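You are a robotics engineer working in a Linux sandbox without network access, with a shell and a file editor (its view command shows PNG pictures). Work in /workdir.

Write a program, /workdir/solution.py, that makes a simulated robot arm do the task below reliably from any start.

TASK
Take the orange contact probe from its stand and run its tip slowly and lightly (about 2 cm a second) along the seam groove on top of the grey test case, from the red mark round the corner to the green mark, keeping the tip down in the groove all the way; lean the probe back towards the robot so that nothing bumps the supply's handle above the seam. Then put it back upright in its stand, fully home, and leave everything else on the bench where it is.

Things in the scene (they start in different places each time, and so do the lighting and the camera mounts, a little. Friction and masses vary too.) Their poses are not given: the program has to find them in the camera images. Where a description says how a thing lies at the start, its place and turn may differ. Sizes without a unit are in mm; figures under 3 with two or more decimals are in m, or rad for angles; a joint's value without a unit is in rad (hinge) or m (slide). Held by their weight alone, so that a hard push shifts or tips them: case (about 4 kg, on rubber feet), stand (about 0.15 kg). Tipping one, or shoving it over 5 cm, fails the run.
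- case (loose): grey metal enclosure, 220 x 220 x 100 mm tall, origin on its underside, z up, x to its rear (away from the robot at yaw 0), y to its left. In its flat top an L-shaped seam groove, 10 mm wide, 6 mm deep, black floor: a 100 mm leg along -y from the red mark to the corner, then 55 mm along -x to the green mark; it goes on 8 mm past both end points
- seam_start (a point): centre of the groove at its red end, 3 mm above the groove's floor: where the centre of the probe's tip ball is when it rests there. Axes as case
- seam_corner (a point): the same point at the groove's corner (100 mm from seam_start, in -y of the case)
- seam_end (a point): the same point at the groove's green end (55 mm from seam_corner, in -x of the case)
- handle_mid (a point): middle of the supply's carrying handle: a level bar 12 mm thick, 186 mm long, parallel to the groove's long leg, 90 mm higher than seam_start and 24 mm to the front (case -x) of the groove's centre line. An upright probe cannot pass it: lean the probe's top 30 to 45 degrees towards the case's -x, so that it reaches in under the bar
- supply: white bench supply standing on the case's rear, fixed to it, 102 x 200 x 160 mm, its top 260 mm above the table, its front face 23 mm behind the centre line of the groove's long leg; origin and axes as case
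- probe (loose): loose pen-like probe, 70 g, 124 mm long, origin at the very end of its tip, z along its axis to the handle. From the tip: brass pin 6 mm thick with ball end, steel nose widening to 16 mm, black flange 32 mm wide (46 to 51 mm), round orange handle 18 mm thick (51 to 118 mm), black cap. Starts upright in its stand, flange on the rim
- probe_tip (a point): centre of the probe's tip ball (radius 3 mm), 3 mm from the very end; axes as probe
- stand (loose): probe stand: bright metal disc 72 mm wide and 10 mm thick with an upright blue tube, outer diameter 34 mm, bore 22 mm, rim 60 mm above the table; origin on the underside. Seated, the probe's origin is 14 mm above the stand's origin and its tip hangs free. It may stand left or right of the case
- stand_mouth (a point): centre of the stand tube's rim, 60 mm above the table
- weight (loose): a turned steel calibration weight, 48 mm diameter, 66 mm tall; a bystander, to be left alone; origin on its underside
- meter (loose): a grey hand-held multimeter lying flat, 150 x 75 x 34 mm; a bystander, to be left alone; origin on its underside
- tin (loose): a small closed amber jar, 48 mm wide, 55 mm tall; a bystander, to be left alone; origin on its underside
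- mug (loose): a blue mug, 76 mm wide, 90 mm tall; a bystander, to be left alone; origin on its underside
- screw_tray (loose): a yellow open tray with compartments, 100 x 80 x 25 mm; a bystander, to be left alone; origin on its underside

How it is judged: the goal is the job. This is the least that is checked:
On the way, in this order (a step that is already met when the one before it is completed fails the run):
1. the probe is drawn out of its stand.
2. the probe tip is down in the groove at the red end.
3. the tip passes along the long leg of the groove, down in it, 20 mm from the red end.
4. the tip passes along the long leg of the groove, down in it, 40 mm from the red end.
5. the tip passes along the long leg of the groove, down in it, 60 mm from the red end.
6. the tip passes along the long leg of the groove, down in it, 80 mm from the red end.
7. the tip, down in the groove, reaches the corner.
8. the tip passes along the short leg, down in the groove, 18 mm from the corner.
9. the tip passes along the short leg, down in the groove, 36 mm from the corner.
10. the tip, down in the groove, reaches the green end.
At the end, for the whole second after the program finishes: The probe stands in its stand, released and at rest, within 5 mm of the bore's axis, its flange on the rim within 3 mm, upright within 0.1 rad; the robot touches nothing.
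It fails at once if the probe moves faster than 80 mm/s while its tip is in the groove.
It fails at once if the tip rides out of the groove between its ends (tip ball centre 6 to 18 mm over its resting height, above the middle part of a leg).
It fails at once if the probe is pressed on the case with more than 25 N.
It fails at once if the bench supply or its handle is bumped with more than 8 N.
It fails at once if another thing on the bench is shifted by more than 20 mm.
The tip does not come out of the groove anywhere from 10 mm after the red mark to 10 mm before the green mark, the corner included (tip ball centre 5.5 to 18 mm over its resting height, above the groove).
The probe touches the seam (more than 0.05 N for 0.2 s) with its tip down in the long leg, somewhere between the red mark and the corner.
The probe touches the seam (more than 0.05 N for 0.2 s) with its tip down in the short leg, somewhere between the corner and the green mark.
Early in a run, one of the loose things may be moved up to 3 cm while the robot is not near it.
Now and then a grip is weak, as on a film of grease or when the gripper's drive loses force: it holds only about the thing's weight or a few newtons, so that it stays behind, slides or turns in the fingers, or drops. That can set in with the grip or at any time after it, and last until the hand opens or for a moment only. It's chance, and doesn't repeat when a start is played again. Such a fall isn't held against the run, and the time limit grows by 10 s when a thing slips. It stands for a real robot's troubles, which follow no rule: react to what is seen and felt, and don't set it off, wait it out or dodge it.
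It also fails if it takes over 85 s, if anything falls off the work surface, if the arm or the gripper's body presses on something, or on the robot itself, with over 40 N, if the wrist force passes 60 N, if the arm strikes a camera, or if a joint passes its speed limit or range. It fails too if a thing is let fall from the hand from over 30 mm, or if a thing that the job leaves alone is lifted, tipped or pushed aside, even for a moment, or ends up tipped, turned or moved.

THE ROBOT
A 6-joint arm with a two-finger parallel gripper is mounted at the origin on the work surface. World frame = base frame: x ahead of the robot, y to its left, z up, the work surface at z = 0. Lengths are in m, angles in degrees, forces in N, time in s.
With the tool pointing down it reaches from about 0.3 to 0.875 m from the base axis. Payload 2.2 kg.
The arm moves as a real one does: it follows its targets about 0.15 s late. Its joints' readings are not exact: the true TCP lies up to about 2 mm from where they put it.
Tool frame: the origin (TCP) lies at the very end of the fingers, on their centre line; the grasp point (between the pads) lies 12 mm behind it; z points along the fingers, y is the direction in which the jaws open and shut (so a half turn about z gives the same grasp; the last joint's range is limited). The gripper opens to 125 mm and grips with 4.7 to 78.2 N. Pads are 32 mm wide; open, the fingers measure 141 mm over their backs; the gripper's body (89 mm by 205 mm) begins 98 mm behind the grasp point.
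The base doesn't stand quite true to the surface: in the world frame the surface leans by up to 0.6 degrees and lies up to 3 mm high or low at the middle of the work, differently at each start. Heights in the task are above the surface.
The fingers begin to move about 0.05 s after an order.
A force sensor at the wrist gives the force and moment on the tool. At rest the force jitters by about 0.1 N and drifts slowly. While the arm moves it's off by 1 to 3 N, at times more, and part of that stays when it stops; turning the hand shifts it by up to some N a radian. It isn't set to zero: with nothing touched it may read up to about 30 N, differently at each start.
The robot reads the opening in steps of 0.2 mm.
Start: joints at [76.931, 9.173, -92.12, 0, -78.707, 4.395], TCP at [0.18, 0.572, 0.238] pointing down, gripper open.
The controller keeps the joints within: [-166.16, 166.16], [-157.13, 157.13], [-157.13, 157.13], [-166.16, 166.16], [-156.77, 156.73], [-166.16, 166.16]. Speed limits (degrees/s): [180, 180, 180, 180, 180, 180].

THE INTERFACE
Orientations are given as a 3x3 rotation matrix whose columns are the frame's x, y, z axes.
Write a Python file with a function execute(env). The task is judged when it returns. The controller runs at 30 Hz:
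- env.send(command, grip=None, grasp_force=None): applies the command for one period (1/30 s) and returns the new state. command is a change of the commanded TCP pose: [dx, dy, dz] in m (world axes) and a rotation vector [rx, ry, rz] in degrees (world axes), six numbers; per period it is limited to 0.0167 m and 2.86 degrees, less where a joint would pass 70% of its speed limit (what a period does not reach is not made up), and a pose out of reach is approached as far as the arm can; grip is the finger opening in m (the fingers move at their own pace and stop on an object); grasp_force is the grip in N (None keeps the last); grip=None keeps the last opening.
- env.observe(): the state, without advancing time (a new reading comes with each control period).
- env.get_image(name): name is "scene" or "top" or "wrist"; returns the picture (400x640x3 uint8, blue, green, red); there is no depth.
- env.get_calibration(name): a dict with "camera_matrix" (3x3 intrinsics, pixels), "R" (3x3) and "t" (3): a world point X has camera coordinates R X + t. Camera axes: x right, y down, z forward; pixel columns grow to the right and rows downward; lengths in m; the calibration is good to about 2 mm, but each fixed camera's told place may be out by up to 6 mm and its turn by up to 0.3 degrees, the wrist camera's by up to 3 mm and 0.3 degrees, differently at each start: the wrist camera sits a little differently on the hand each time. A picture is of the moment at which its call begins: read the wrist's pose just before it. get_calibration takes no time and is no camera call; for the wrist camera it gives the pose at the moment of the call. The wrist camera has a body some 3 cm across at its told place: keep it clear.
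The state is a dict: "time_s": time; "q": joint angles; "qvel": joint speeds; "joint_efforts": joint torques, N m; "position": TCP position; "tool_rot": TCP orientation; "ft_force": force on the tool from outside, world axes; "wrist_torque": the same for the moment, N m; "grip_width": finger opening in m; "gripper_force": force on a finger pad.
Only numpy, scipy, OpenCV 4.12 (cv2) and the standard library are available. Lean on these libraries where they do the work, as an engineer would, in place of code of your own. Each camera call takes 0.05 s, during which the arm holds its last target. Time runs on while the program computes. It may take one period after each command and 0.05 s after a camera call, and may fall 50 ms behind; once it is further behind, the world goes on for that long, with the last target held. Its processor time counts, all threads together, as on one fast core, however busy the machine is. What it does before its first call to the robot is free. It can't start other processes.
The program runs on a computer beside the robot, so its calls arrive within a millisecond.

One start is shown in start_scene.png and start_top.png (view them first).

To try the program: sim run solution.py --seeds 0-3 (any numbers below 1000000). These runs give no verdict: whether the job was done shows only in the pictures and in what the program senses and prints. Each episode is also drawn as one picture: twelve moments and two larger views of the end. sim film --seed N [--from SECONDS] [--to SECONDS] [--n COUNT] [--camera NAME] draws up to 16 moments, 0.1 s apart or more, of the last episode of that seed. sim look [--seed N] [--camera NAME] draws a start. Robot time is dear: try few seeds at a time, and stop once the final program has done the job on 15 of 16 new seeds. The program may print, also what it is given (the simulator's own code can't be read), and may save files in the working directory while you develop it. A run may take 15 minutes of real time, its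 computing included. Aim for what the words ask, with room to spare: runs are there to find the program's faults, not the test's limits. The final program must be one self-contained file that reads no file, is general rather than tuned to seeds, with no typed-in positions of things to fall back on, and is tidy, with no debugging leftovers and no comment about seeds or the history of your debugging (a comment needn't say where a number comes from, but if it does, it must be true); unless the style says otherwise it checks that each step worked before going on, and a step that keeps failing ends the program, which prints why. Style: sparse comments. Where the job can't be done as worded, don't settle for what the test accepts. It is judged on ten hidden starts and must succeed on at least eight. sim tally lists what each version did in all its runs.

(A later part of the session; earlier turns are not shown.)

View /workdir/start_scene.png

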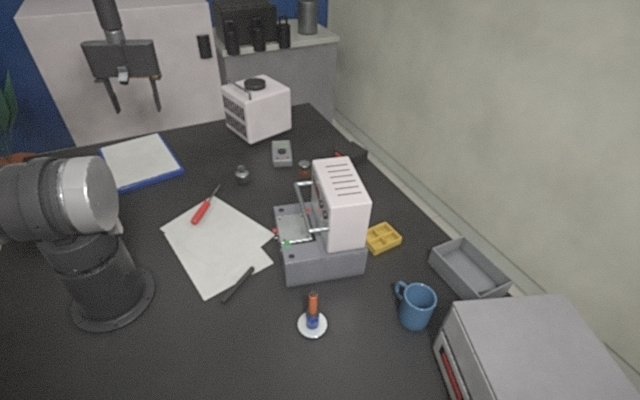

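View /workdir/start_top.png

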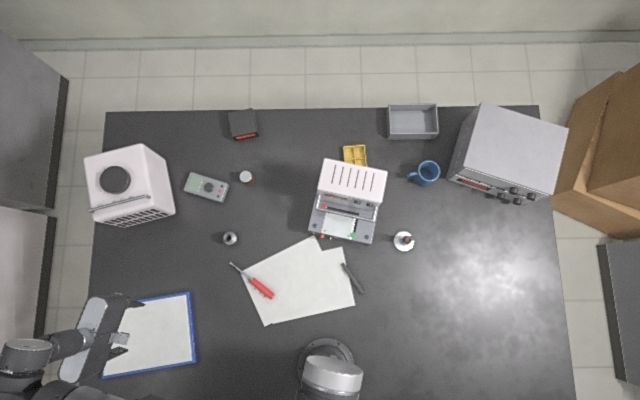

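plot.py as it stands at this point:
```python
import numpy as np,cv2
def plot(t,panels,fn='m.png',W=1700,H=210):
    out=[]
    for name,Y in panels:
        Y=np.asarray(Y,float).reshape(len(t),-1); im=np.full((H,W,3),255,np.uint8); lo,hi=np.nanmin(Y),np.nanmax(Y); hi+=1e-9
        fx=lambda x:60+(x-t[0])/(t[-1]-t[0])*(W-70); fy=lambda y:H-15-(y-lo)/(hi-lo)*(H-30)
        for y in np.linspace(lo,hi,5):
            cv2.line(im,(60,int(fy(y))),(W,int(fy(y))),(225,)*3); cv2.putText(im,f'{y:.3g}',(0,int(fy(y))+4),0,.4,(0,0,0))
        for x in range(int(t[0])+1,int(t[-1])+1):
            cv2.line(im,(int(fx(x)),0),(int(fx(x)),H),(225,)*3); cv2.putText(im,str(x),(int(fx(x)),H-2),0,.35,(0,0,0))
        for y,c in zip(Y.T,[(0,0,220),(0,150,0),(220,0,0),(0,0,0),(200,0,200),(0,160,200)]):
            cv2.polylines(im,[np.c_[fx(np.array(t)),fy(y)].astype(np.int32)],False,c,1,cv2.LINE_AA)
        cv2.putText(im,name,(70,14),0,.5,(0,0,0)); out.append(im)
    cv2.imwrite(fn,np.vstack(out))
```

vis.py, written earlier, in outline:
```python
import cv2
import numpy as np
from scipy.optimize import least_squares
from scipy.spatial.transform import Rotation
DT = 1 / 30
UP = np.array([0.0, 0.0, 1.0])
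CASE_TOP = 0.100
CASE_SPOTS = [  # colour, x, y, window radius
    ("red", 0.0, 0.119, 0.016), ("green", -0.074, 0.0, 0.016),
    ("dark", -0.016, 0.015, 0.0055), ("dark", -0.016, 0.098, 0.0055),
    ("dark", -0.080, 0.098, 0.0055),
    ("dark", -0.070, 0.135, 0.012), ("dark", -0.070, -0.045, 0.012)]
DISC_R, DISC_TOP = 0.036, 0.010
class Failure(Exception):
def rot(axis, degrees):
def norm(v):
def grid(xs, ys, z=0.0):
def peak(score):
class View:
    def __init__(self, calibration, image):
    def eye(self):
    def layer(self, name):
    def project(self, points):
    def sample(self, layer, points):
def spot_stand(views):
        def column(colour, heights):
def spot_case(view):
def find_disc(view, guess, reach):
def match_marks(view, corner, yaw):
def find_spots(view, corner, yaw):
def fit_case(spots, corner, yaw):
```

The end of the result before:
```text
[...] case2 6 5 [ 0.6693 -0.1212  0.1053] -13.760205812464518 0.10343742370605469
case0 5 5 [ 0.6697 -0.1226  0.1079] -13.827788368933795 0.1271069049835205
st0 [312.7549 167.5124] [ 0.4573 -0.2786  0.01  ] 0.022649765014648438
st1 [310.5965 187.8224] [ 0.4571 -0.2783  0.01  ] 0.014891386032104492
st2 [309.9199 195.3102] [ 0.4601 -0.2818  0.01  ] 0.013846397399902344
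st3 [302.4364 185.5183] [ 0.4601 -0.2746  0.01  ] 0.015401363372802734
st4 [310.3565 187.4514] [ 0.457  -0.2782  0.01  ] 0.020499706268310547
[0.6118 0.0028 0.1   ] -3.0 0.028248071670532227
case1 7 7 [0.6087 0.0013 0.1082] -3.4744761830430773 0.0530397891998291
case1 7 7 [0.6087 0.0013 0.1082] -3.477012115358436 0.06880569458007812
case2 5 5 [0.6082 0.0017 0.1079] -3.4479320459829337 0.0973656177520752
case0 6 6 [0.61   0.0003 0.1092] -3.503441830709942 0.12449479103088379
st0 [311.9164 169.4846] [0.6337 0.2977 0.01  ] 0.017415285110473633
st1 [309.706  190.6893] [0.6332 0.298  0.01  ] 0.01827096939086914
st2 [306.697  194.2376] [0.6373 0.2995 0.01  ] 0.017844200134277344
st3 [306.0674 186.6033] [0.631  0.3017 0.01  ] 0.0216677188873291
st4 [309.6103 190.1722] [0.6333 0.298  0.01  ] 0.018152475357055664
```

```bash
cd /workdir; cat > harness.py <<'E'


import pickle as _pk
_execute = execute
class _Tap:
    def __init__(s, env): s.env=env; s.log=[]; s.shots=[]
    def observe(s): return s.env.observe()
    def get_calibration(s,n): return s.env.get_calibration(n)
    def send(s,c,grip=None,grasp_force=None):
        c,grip,grasp_force=_meddle(s,c,grip,grasp_force)
        r=s.env.send(c,grip=grip,grasp_force=grasp_force); s.log.append(dict(r,cmd=np.array(c))); return r
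    def get_image(s,n):
        st=s.env.observe(); c=s.env.get_calibration(n); im=s.env.get_image(n); s.shots.append((n,c,im,st)); return im
def _meddle(tap,c,g,f): return c,g,f
def execute(env):
    np.set_printoptions(precision=4,suppress=True,linewidth=170)
    tap=_Tap(env); key=int(abs(env.get_calibration('top')['t'][0])*1e7); print('key',key)
    try: _execute(tap)
    finally: _pk.dump((tap.log,tap.shots),open(f'/workdir/d/run_{key}.pkl','wb'))
E
cat > arm.py <<'E'


def hand(yaw, lean):
    """Tool orientation: camera side towards azimuth yaw, the wrist leant away from that side."""
    return rot("z", yaw) @ rot("y", -lean) @ np.diag([1.0, -1.0, -1.0])


class Arm:
    """Moves the hand through poses (x, y, z, yaw, lean)."""

    def __init__(self, env):
        self.env = env
        self.state = env.observe()
        x_axis = self.state["tool_rot"][:, 0]
        self.pose = np.r_[self.state["position"], np.degrees(np.arctan2(x_axis[1], x_axis[0])), 0.0]
        self.lens_shift = np.zeros(3)

    def step(self, pose, **gripper):
        turn = Rotation.from_matrix(hand(*pose[3:]) @ hand(*self.pose[3:]).T).as_rotvec(degrees=True)
        self.state = self.env.send(np.r_[pose[:3] - self.pose[:3], turn], **gripper)
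        self.pose = np.array(pose, float)

    def wait(self, seconds, **gripper):
        for _ in range(round(seconds / DT)):
            self.step(self.pose, **gripper)

    def path(self, waypoints, speed):
        points = [self.pose]
        for goal in waypoints:
            change = goal - points[-1]
            seconds = max(norm(change[:3]) / speed, norm(change[3:]) / 75)
            points.extend(np.linspace(points[-1], goal, int(seconds / DT) + 2)[1:])
        window = np.hanning(15)
        padded = np.pad(points, ((14, 14), (0, 0)), "edge")
        return np.array([np.convolve(c, window / window.sum(), "valid") for c in padded.T]).T[2:-1]

    def move(self, *waypoints, speed=0.25):
        for pose in self.path(waypoints, speed):
            self.step(pose)

    def settle(self):
        """Waits for rest, then takes up what is left between the target and the reading."""
        self.wait(0.35)
        shift = self.pose[:3] - self.state["position"]
        turn = Rotation.from_matrix(hand(*self.pose[3:]) @ self.state["tool_rot"].T).as_rotvec(degrees=True)
        if norm(shift) > 0.001 or norm(turn) > 0.25:
            for _ in range(4):
                self.env.send(np.r_[shift, turn] / 4)
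            self.wait(0.35)

    def look(self, camera="wrist"):
        self.state = self.env.observe()
        view = View(self.env.get_calibration(camera), self.env.get_image(camera))
        view.tcp, view.tool = self.state["position"], self.state["tool_rot"]
        if camera == "wrist":
            view.t = view.t - view.R @ view.tool @ self.lens_shift
        return view

    def force(self, periods=6):
        readings = []
        for _ in range(periods):
            self.step(self.pose)
            readings.append(self.state["ft_force"])
        return np.mean(readings, 0)
E
cat vis.py arm.py > e2.py; cat >> e2.py <<'E'
def execute(env):
    a=Arm(env); V=[a.look(n) for n in ('top','scene')]
    st=spot_stand(V); corner,cy=spot_case(V[0])
    az=np.degrees(np.arctan2(st[1],st[0])); gy=az+np.sign(az)*140
    eye=np.array([.075,.0145,0])
    over=lambda yaw:np.r_[st-hand(yaw,0)@eye+[0,0,.2],yaw,0]
    hi=over(az); hi[2]=.31
    a.move(np.r_[a.pose[:2],.31,a.pose[3:]],hi,over(az),speed=.35); a.settle()
    obs=[]; v=a.look(); obs.append((v,find_disc(v,st,.05)))
    def solve():
        def f(x):
            return np.r_[np.ravel([v.project(x[:3]/1000+[0,0,.01]-v.tool@[*x[3:]/1000,0])-uv for v,uv in obs])/.3,x[2]/4,x[3:]/2]
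        r=least_squares(f,np.r_[st*1000,0,0]); print('stand',r.x,r.fun); return r.x[:3]/1000,np.r_[r.x[3:]/1000,0]
    st,e=solve()
    a.wait(DT,grip=.06,grasp_force=50); a.move(over(gy)); a.settle(); v=a.look(); obs.append((v,find_disc(v,st,.01))); st,e=solve()
    R=hand(gy,-20); gp=lambda h:np.r_[st+[0,0,.1+h]-R@[.005,0,0],gy,-20]
    a.move(gp(.06)); a.settle(); v=a.look(); obs.append((v,find_disc(v,st,.01))); st,e=solve(); a.lens_shift=e
    a.move(gp(0),speed=.1); a.settle(); a.look(); print('F',a.force()); a.wait(.7,grip=0.); print('F',a.force(),a.state['grip_width'],a.state['gripper_force'])
    v=a.look(); tip=v.tool.T@(st+[0,0,.017]-v.tcp); print(tip)
    a.move(gp(.06),speed=.06); a.settle();print('F',a.force()); a.look();a.move(gp(.115)); a.settle(); a.look(); a.look('scene')
    C=lambda x,y,z,l:np.r_[corner+rot('z',cy)@[x,y,z],cy,l]
    a.move(C(-.13,.05,.115,-20),C(-.13,.05,.10,25)); a.settle()
    v=a.look(); corner,cy=match_marks(v,corner,cy)
    for _ in range(2): corner,cy,m=fit_case(find_spots(v,corner,cy),corner,cy)
    print(corner,cy,m)
    T=lambda x,y,z:np.r_[corner+rot('z',cy)@[x,y,z-.003]-hand(cy,15)@tip,cy,15]
    a.move(T(-.03,.101,.04),T(.001,.101,.012),speed=.08); a.settle(); v=a.look(); a.look('scene')
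    sp=find_spots(v,corner,cy); print([s[1] for s in sp],fit_case(sp,corner,cy))
    f0=a.force(); z=.012; x=.001
    while z>-.008 and (a.state['ft_force']-f0)[2]<4:
        z-=.004*DT; a.step(T(x,.101,z))
    a.wait(.6); print('touch',z,a.force()-f0,a.state['position']-T(x,.101,0)[:3],a.state['time_s']); a.look()
    for i,s in enumerate(np.arange(0,.156,.02*DT)):
        f=rot('z',cy).T@(a.state['ft_force']-f0)
        z+=np.clip((f[2]-3)*.0005,-.003,.003)*DT
        a.step(T(x-max(0,s-.101),max(0,.101-s),z))
        if i%45==44: a.look()
    a.wait(.4); a.look(); print(z,a.force()-f0)
    a.move(T(x-.055,0,.03),speed=.03); a.settle(); print(a.force()-f0); a.look()
    a.move(C(-.13,.0,.115,-20),gp(.115),gp(.06)); a.settle(); v=a.look(); f0=a.force()
    h=.06
    while h>-.004 and (a.state['ft_force']-f0)[2]<3:
        h-=(.03 if h>.01 else .006)*DT; a.step(gp(h))
    print('seat',h,a.force()-f0); a.wait(.6,grip=.06); a.move(gp(.06),speed=.1); a.settle(); a.look()
E
cat harness.py >> e2.py; sim run e2.py --seeds 0
```

```text
seed 0: ran (49.89 s, 0.07 s of it while the program computed)
  peaks (forces smoothed over 0.04 s; joint_speed as a share of its limit): {'wrist_N': 7.0, 'joint_speed': 0.42}
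  printed:
    key 65571
    stand [ 457.9032 -278.9148    0.       -0.        0.    ] [ 0.  0.  0. -0.  0.]
    stand [ 460.7651 -278.2463    0.0997    2.087    -2.0126] [-0.1153 -0.0549 -0.0525 -0.116   0.0249  1.0435 -1.0063]
    stand [ 460.7868 -278.1731    1.0255    2.0719   -2.0808] [-0.1174 -0.0527  0.3687 -0.0273 -0.3744 -0.0759  0.2564  1.036  -1.0404]
    F [ -3.747   -1.3498 -14.5509]
    F [ -3.583   -1.4243 -15.5159] 0.017138999999999998 49.98153266496956
    [ 0.033  -0.0003  0.0777]
    F [ -3.6781  -1.3493 -15.2751]
    [ 0.6717 -0.1203  0.1077] -13.707688841590683 7
    [array([0.   , 0.119, 0.   ]), array([-0.074,  0.   ,  0.   ]), array([-0.07 , -0.045,  0.   ])] (array([ 0.6721, -0.1207,  0.1078]), np.float64(-13.692955413562569), 3)
    touch -0.0067999999999999805 [-0.7362 -0.0918  6.3537] [ 0.      0.0001 -0.0065] 27.4583
    -0.006444418531530898 [ 0.5183 -0.3017  3.2717]
    [-0.0099 -0.2862  0.0192]
    seat -0.002000000000000047 [-1.3572  0.5371  6.5235]
seed 0 drawn, picture: /workdir/pics/film_12_0.png
1 run
```

```bash
cd /workdir; cat > show.py <<'E'
import sys,pickle,cv2,numpy as np
from plot import plot
L,S=pickle.load(open(f'd/run_{sys.argv[1]}.pkl','rb'))
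t0,t1=map(float,sys.argv[2:4]) if len(sys.argv)>3 else (0,999)
L=[s for s in L if t0<=s['time_s']<=t1]; S=[s for s in S if t0<=s[3]['time_s']<=t1 and s[0]=='wrist']
A=lambda k:np.array([s[k] for s in L]); t=A('time_s'); P=A('position'); C=np.cumsum(A('cmd')[:,:3],0)+P[0]
plot(t,[('p',1000*(P-P[0])),('z',1000*np.c_[P[:,2],C[:,2]].clip(0,P[:,2].min()+.012)),('err',(1000*(P-C)).clip(-5,5)),('F',A('ft_force')-A('ft_force')[0]),('M',A('wrist_torque')-A('wrist_torque')[0]),('w',A('grip_width').clip(.014,.02)),('gf',A('gripper_force'))])
if len(S)>24: S=[S[i] for i in np.linspace(0,len(S)-1,24).astype(int)]
I=[cv2.putText(cv2.resize(s[2][60:280,200:420],None,fx=1.4,fy=1.4,interpolation=cv2.INTER_CUBIC),f"{s[3]['time_s']:.1f}",(3,15),0,.5,(0,255,255)) for s in S]
I+=[I[0]*0]*(-len(I)%6); cv2.imwrite('m2.png',np.vstack([np.hstack(I[k:k+6]) for k in range(0,len(I),6)]))
E
python3 show.py 65571; cp m2.png m3.png; python3 show.py 65571 22 40
```

View /workdir/m3.png

View /workdir/m.png

View /workdir/pics/film_12_0.png

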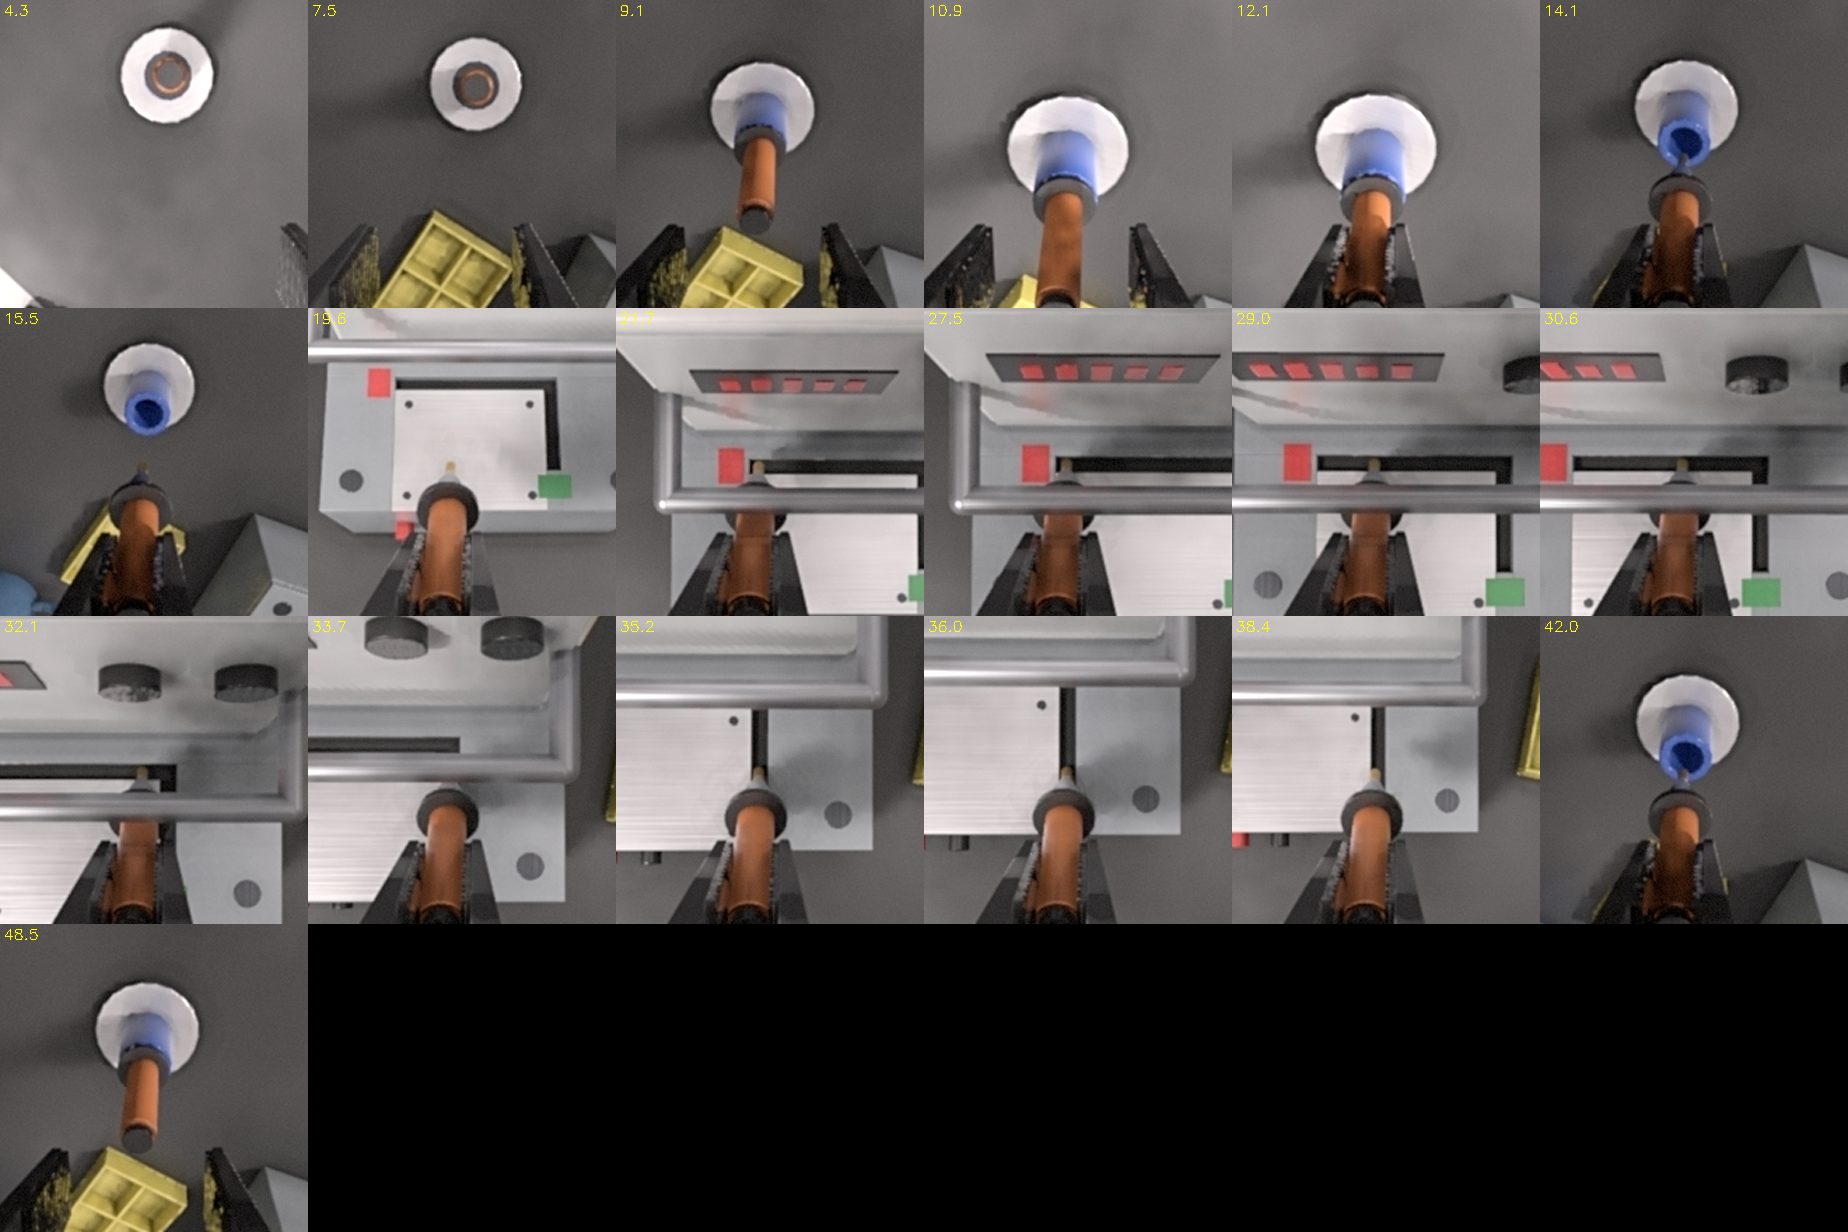

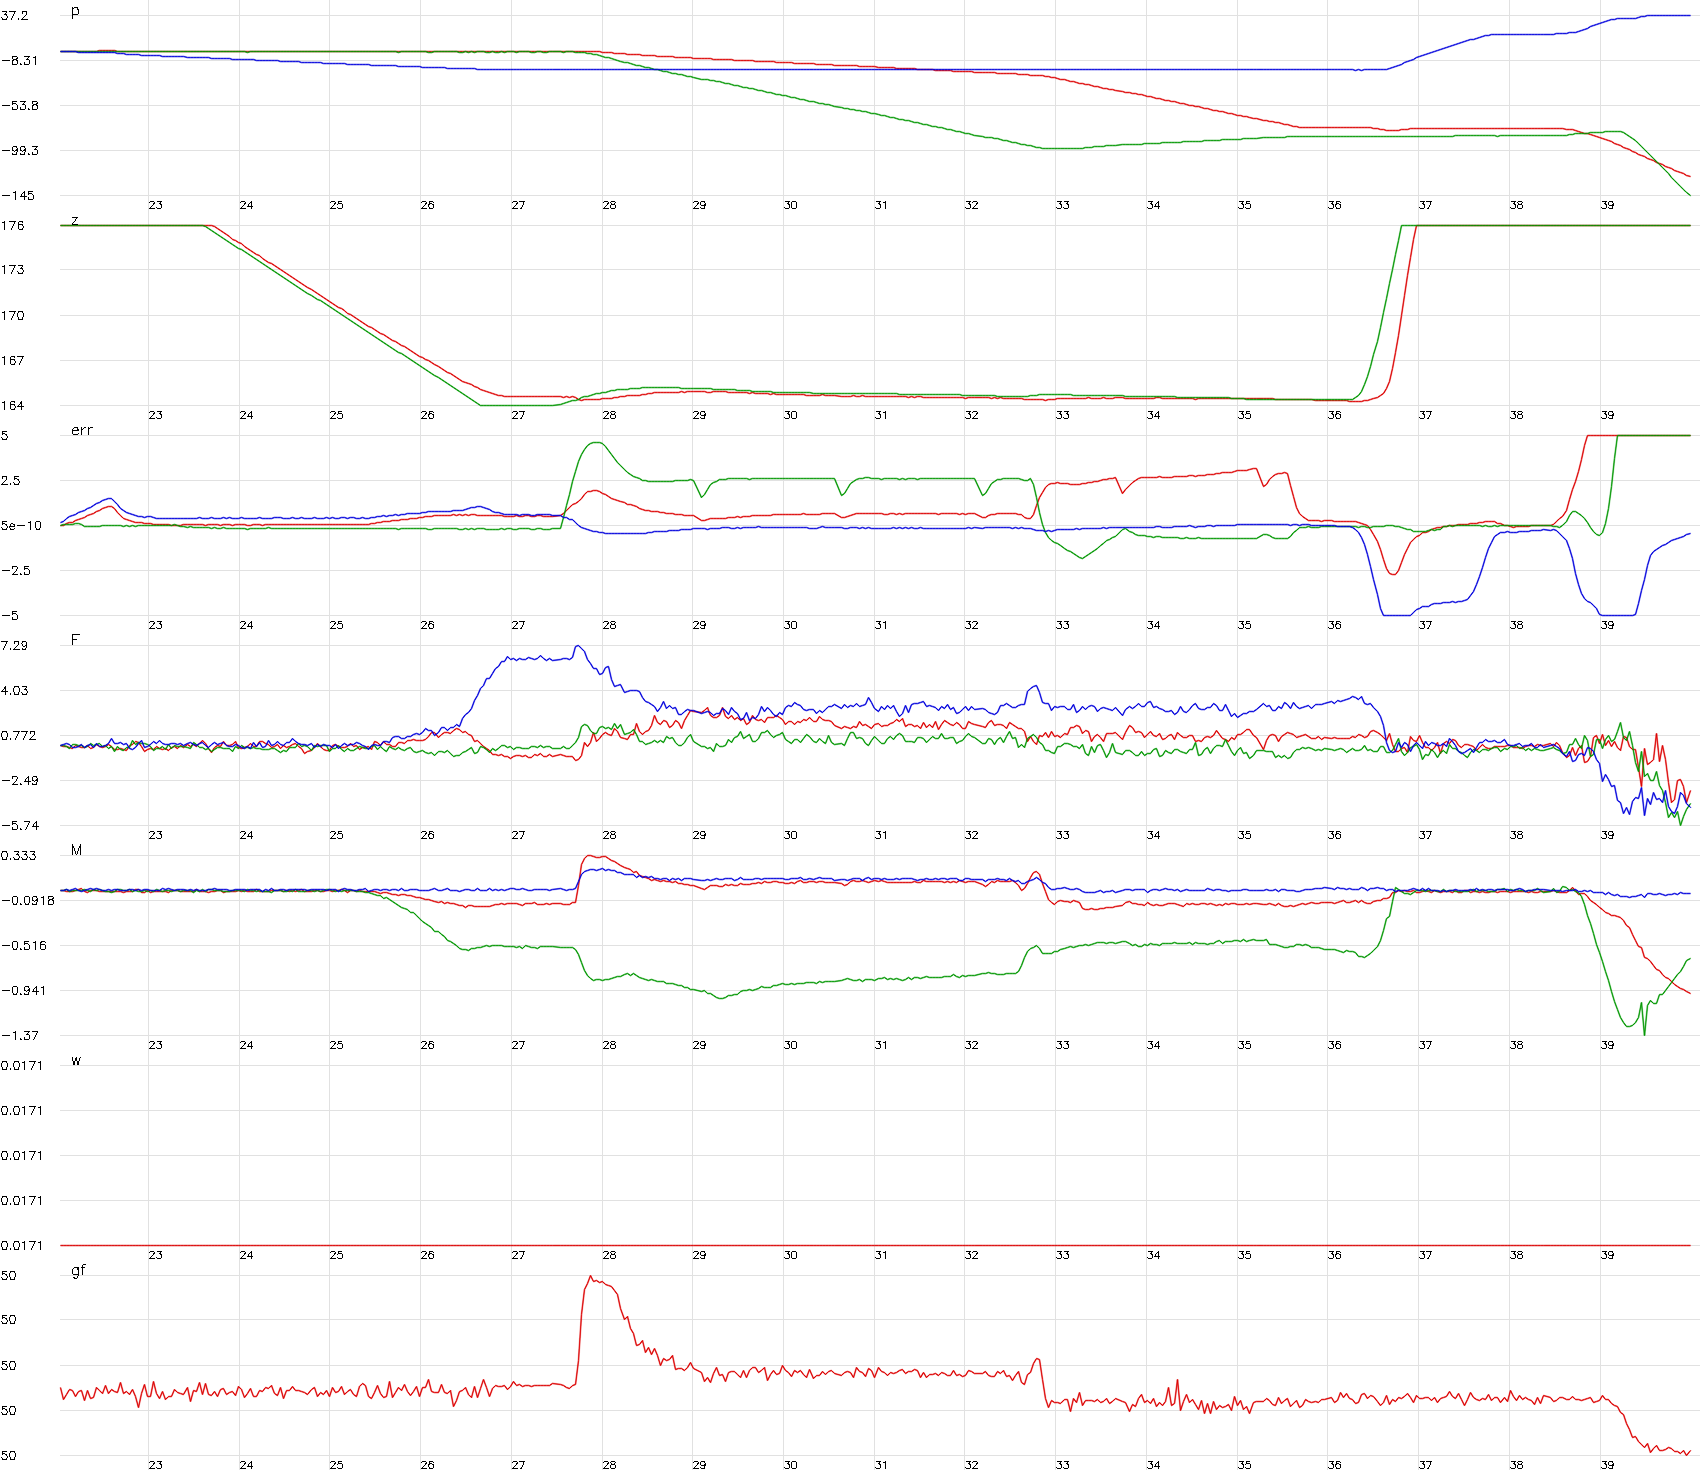

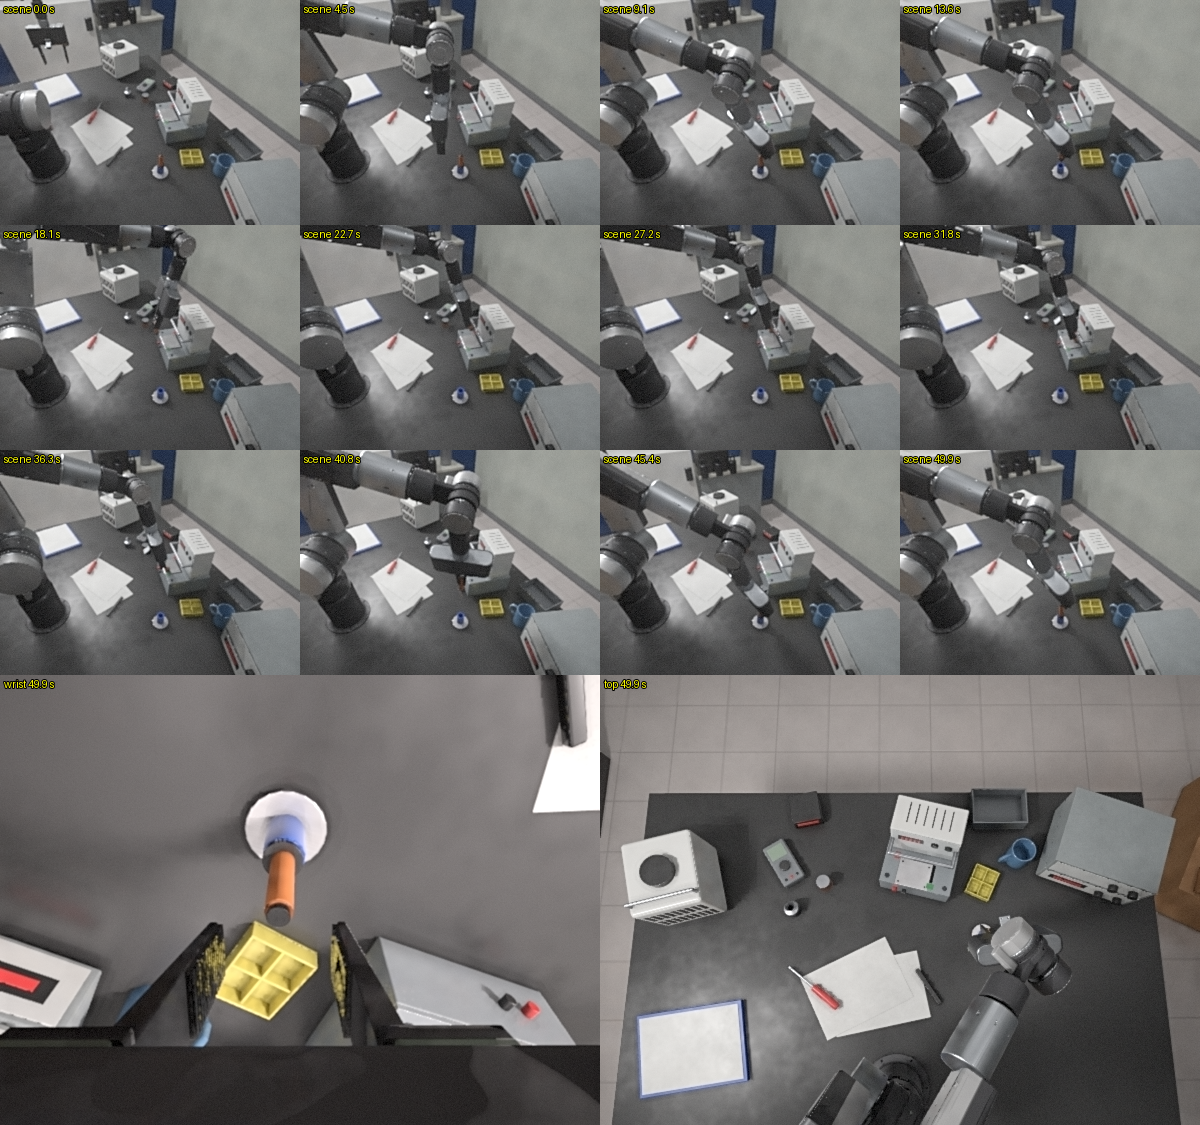

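```bash
cd /workdir; cat > a6.py <<'E'
from vis import *; import pickle
L,S=pickle.load(open('d/run_65571.pkl','rb')); S=[s for s in S if s[0]=='wrist']
out=[]
for i in (2,4,6,7,9):
    n,c,im,st=S[i]; v=View(c,im); v.t=v.t-v.R@st['tool_rot']@[.00207,-.00208,0]
    I=cv2.resize((255*(im[100:310,265:345]/255)**.75).astype(np.uint8),None,fx=4.8,fy=4.8,interpolation=cv2.INTER_CUBIC)
    a=np.linspace(0,6.283,24)
    def ring(P):
        for p in (v.project(P)-[265,100]+.5)*4.8-.5: cv2.circle(I,tuple(np.round(p).astype(int)),1,(0,255,0),-1)
    if i<7:
      for r,z in ((.036,.01),(.017,.06))+(((.016,.065),(.009,.065),(.009,.132)) if i==2 else ()): ring(np.c_[r*np.cos(a),r*np.sin(a),0*a+z]+[.46079,-.27817,.001])
    if i>2:
      u=np.array([-np.sin(.349),0,-np.cos(.349)]);w=np.array([np.cos(.349),0,-np.sin(.349)])
      for r,s in ((.003,.003),(.016,.051),(.009,.051),(.009,.118)): ring((np.array([.033,-.0003,.0777])+u*(s-.003)+np.outer(np.cos(a),w)*r+np.outer(np.sin(a),[0,1,0])*r)@st['tool_rot'].T+st['position'])
    out.append(I)
cv2.imwrite('m.png',np.hstack(out))
E
python3 a6.py
```

View /workdir/m.png

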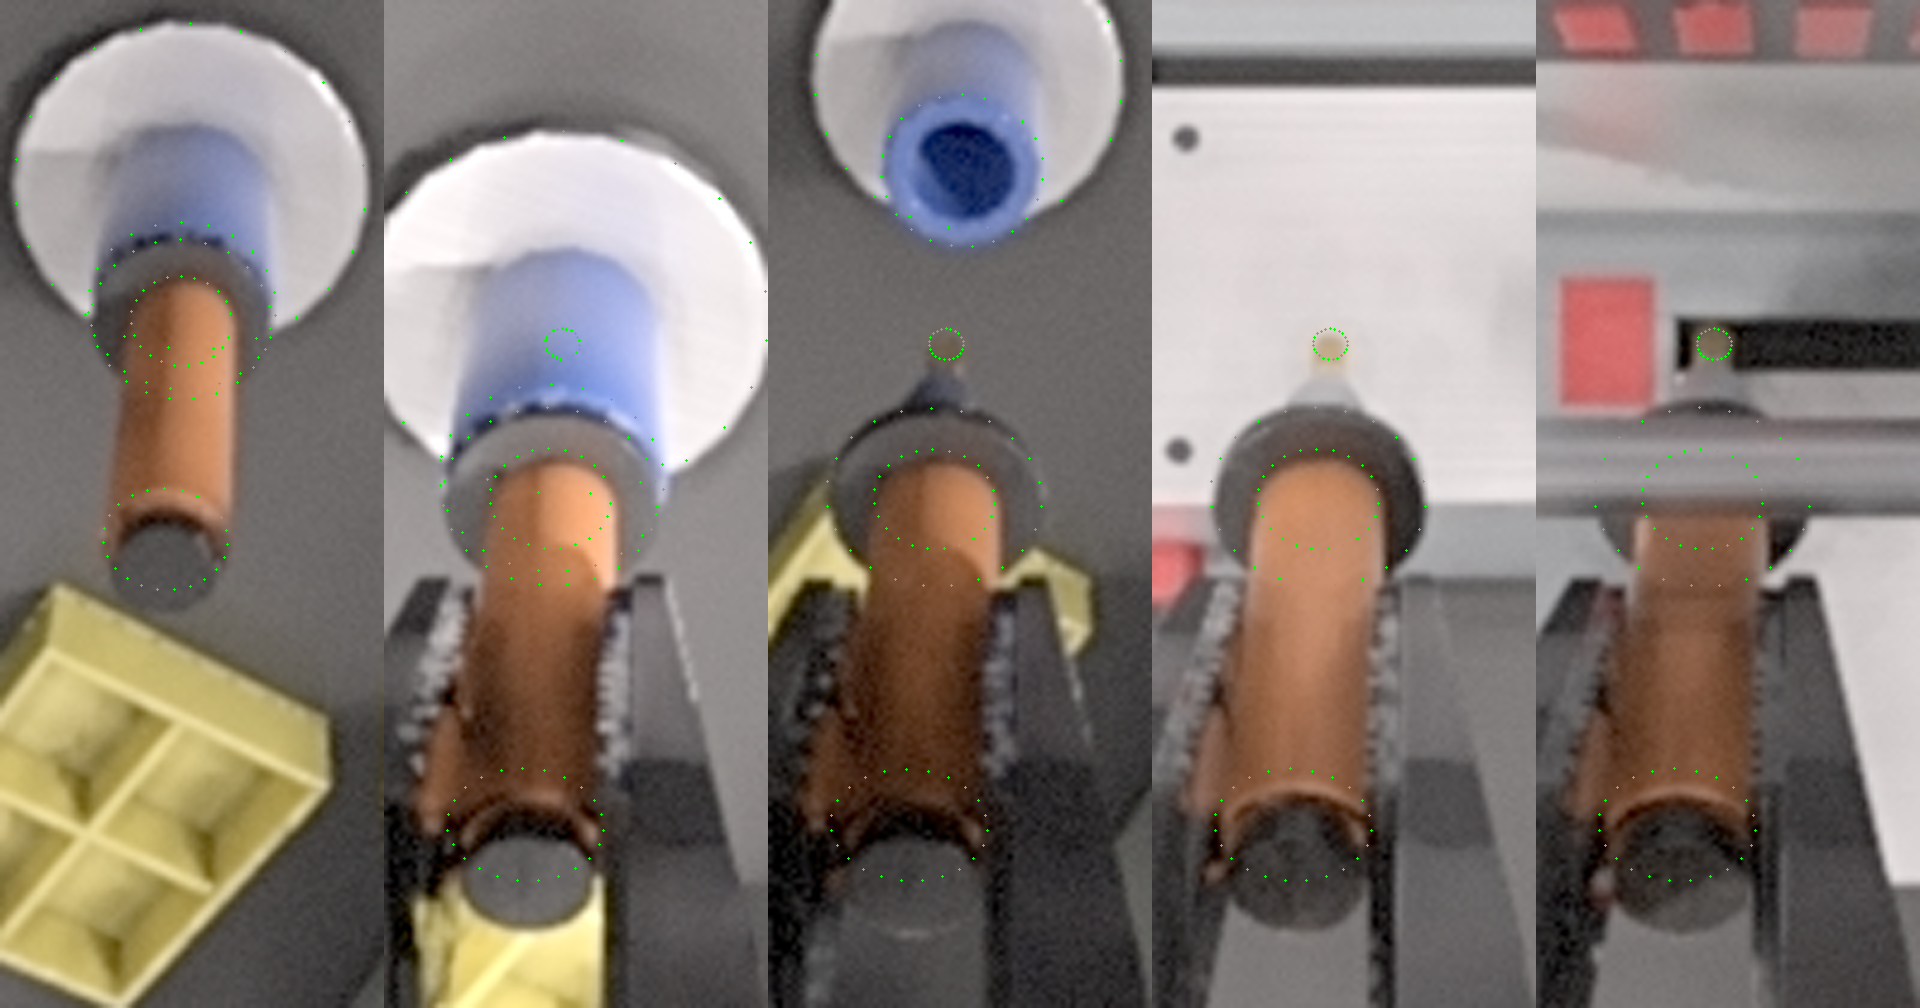

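```bash
cd /workdir; cat > a7.py <<'E'
from vis import *; import pickle
L,S=pickle.load(open('d/run_65571.pkl','rb')); S=[s for s in S if s[0]=='wrist']
E=pickle.load(open('d/e1_512.pkl','rb'))[1]
ims=[S[i][2][100:310,255:355] for i in (2,4,5,6,7,8,9,11,15,16)]+[E['case1'][1][60:270,50:150],E['case1'][1][60:270,130:230],E['st1'][1][100:310,255:355]]
rows=[[],[],[]]
for im in ims:
    b,g,r=cv2.split(cv2.GaussianBlur(im,(0,0),.7).astype(np.float32)); t=b+g+r+20
    o=np.minimum(r-g-.5*(g-b),2.5*(g-b))/t*8; y=(np.minimum(r,g)-b)/t*10
    f=lambda x:cv2.cvtColor((x.clip(0,1)*255).astype(np.uint8),cv2.COLOR_GRAY2BGR)
    for R,x in zip(rows,(im,f(o),f(y))): R.append(x)
cv2.imwrite('m.png',cv2.resize(np.vstack([np.hstack(R) for R in rows]),None,fx=1.5,fy=1.5))
print(S[7][2][205:285:8,300],S[6][2][205:285:8,300],S[6][2][170:182,301], E['case1'][1][128,175], S[2][2][270,310])
E
python3 a7.py
```

View /workdir/m.png

```text
[[ 80 117 189]
 [ 82 116 183]
 [ 85 119 187]
 [ 81 113 179]
 [ 69  99 160]
 [ 54  81 136]
 [ 54  80 131]
 [ 48  74 125]
 [ 14  18  30]
 [ 31  32  34]] [[ 53  88 150]
 [ 39  70 125]
 [ 31  56 103]
 [ 23  46  88]
 [ 18  38  74]
 [ 13  30  62]
 [  8  23  53]
 [  7  22  49]
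 [  0   4  18]
 [ 45  45  48]] [[66 77 88]
 [59 73 86]
 [54 70 84]
 [56 72 86]
 [53 67 80]
 [61 70 81]
 [65 68 77]
 [63 61 66]
 [66 59 62]
 [68 59 60]
 [69 57 58]
 [69 58 58]] [ 70  89 137] [ 42  98 113]
```

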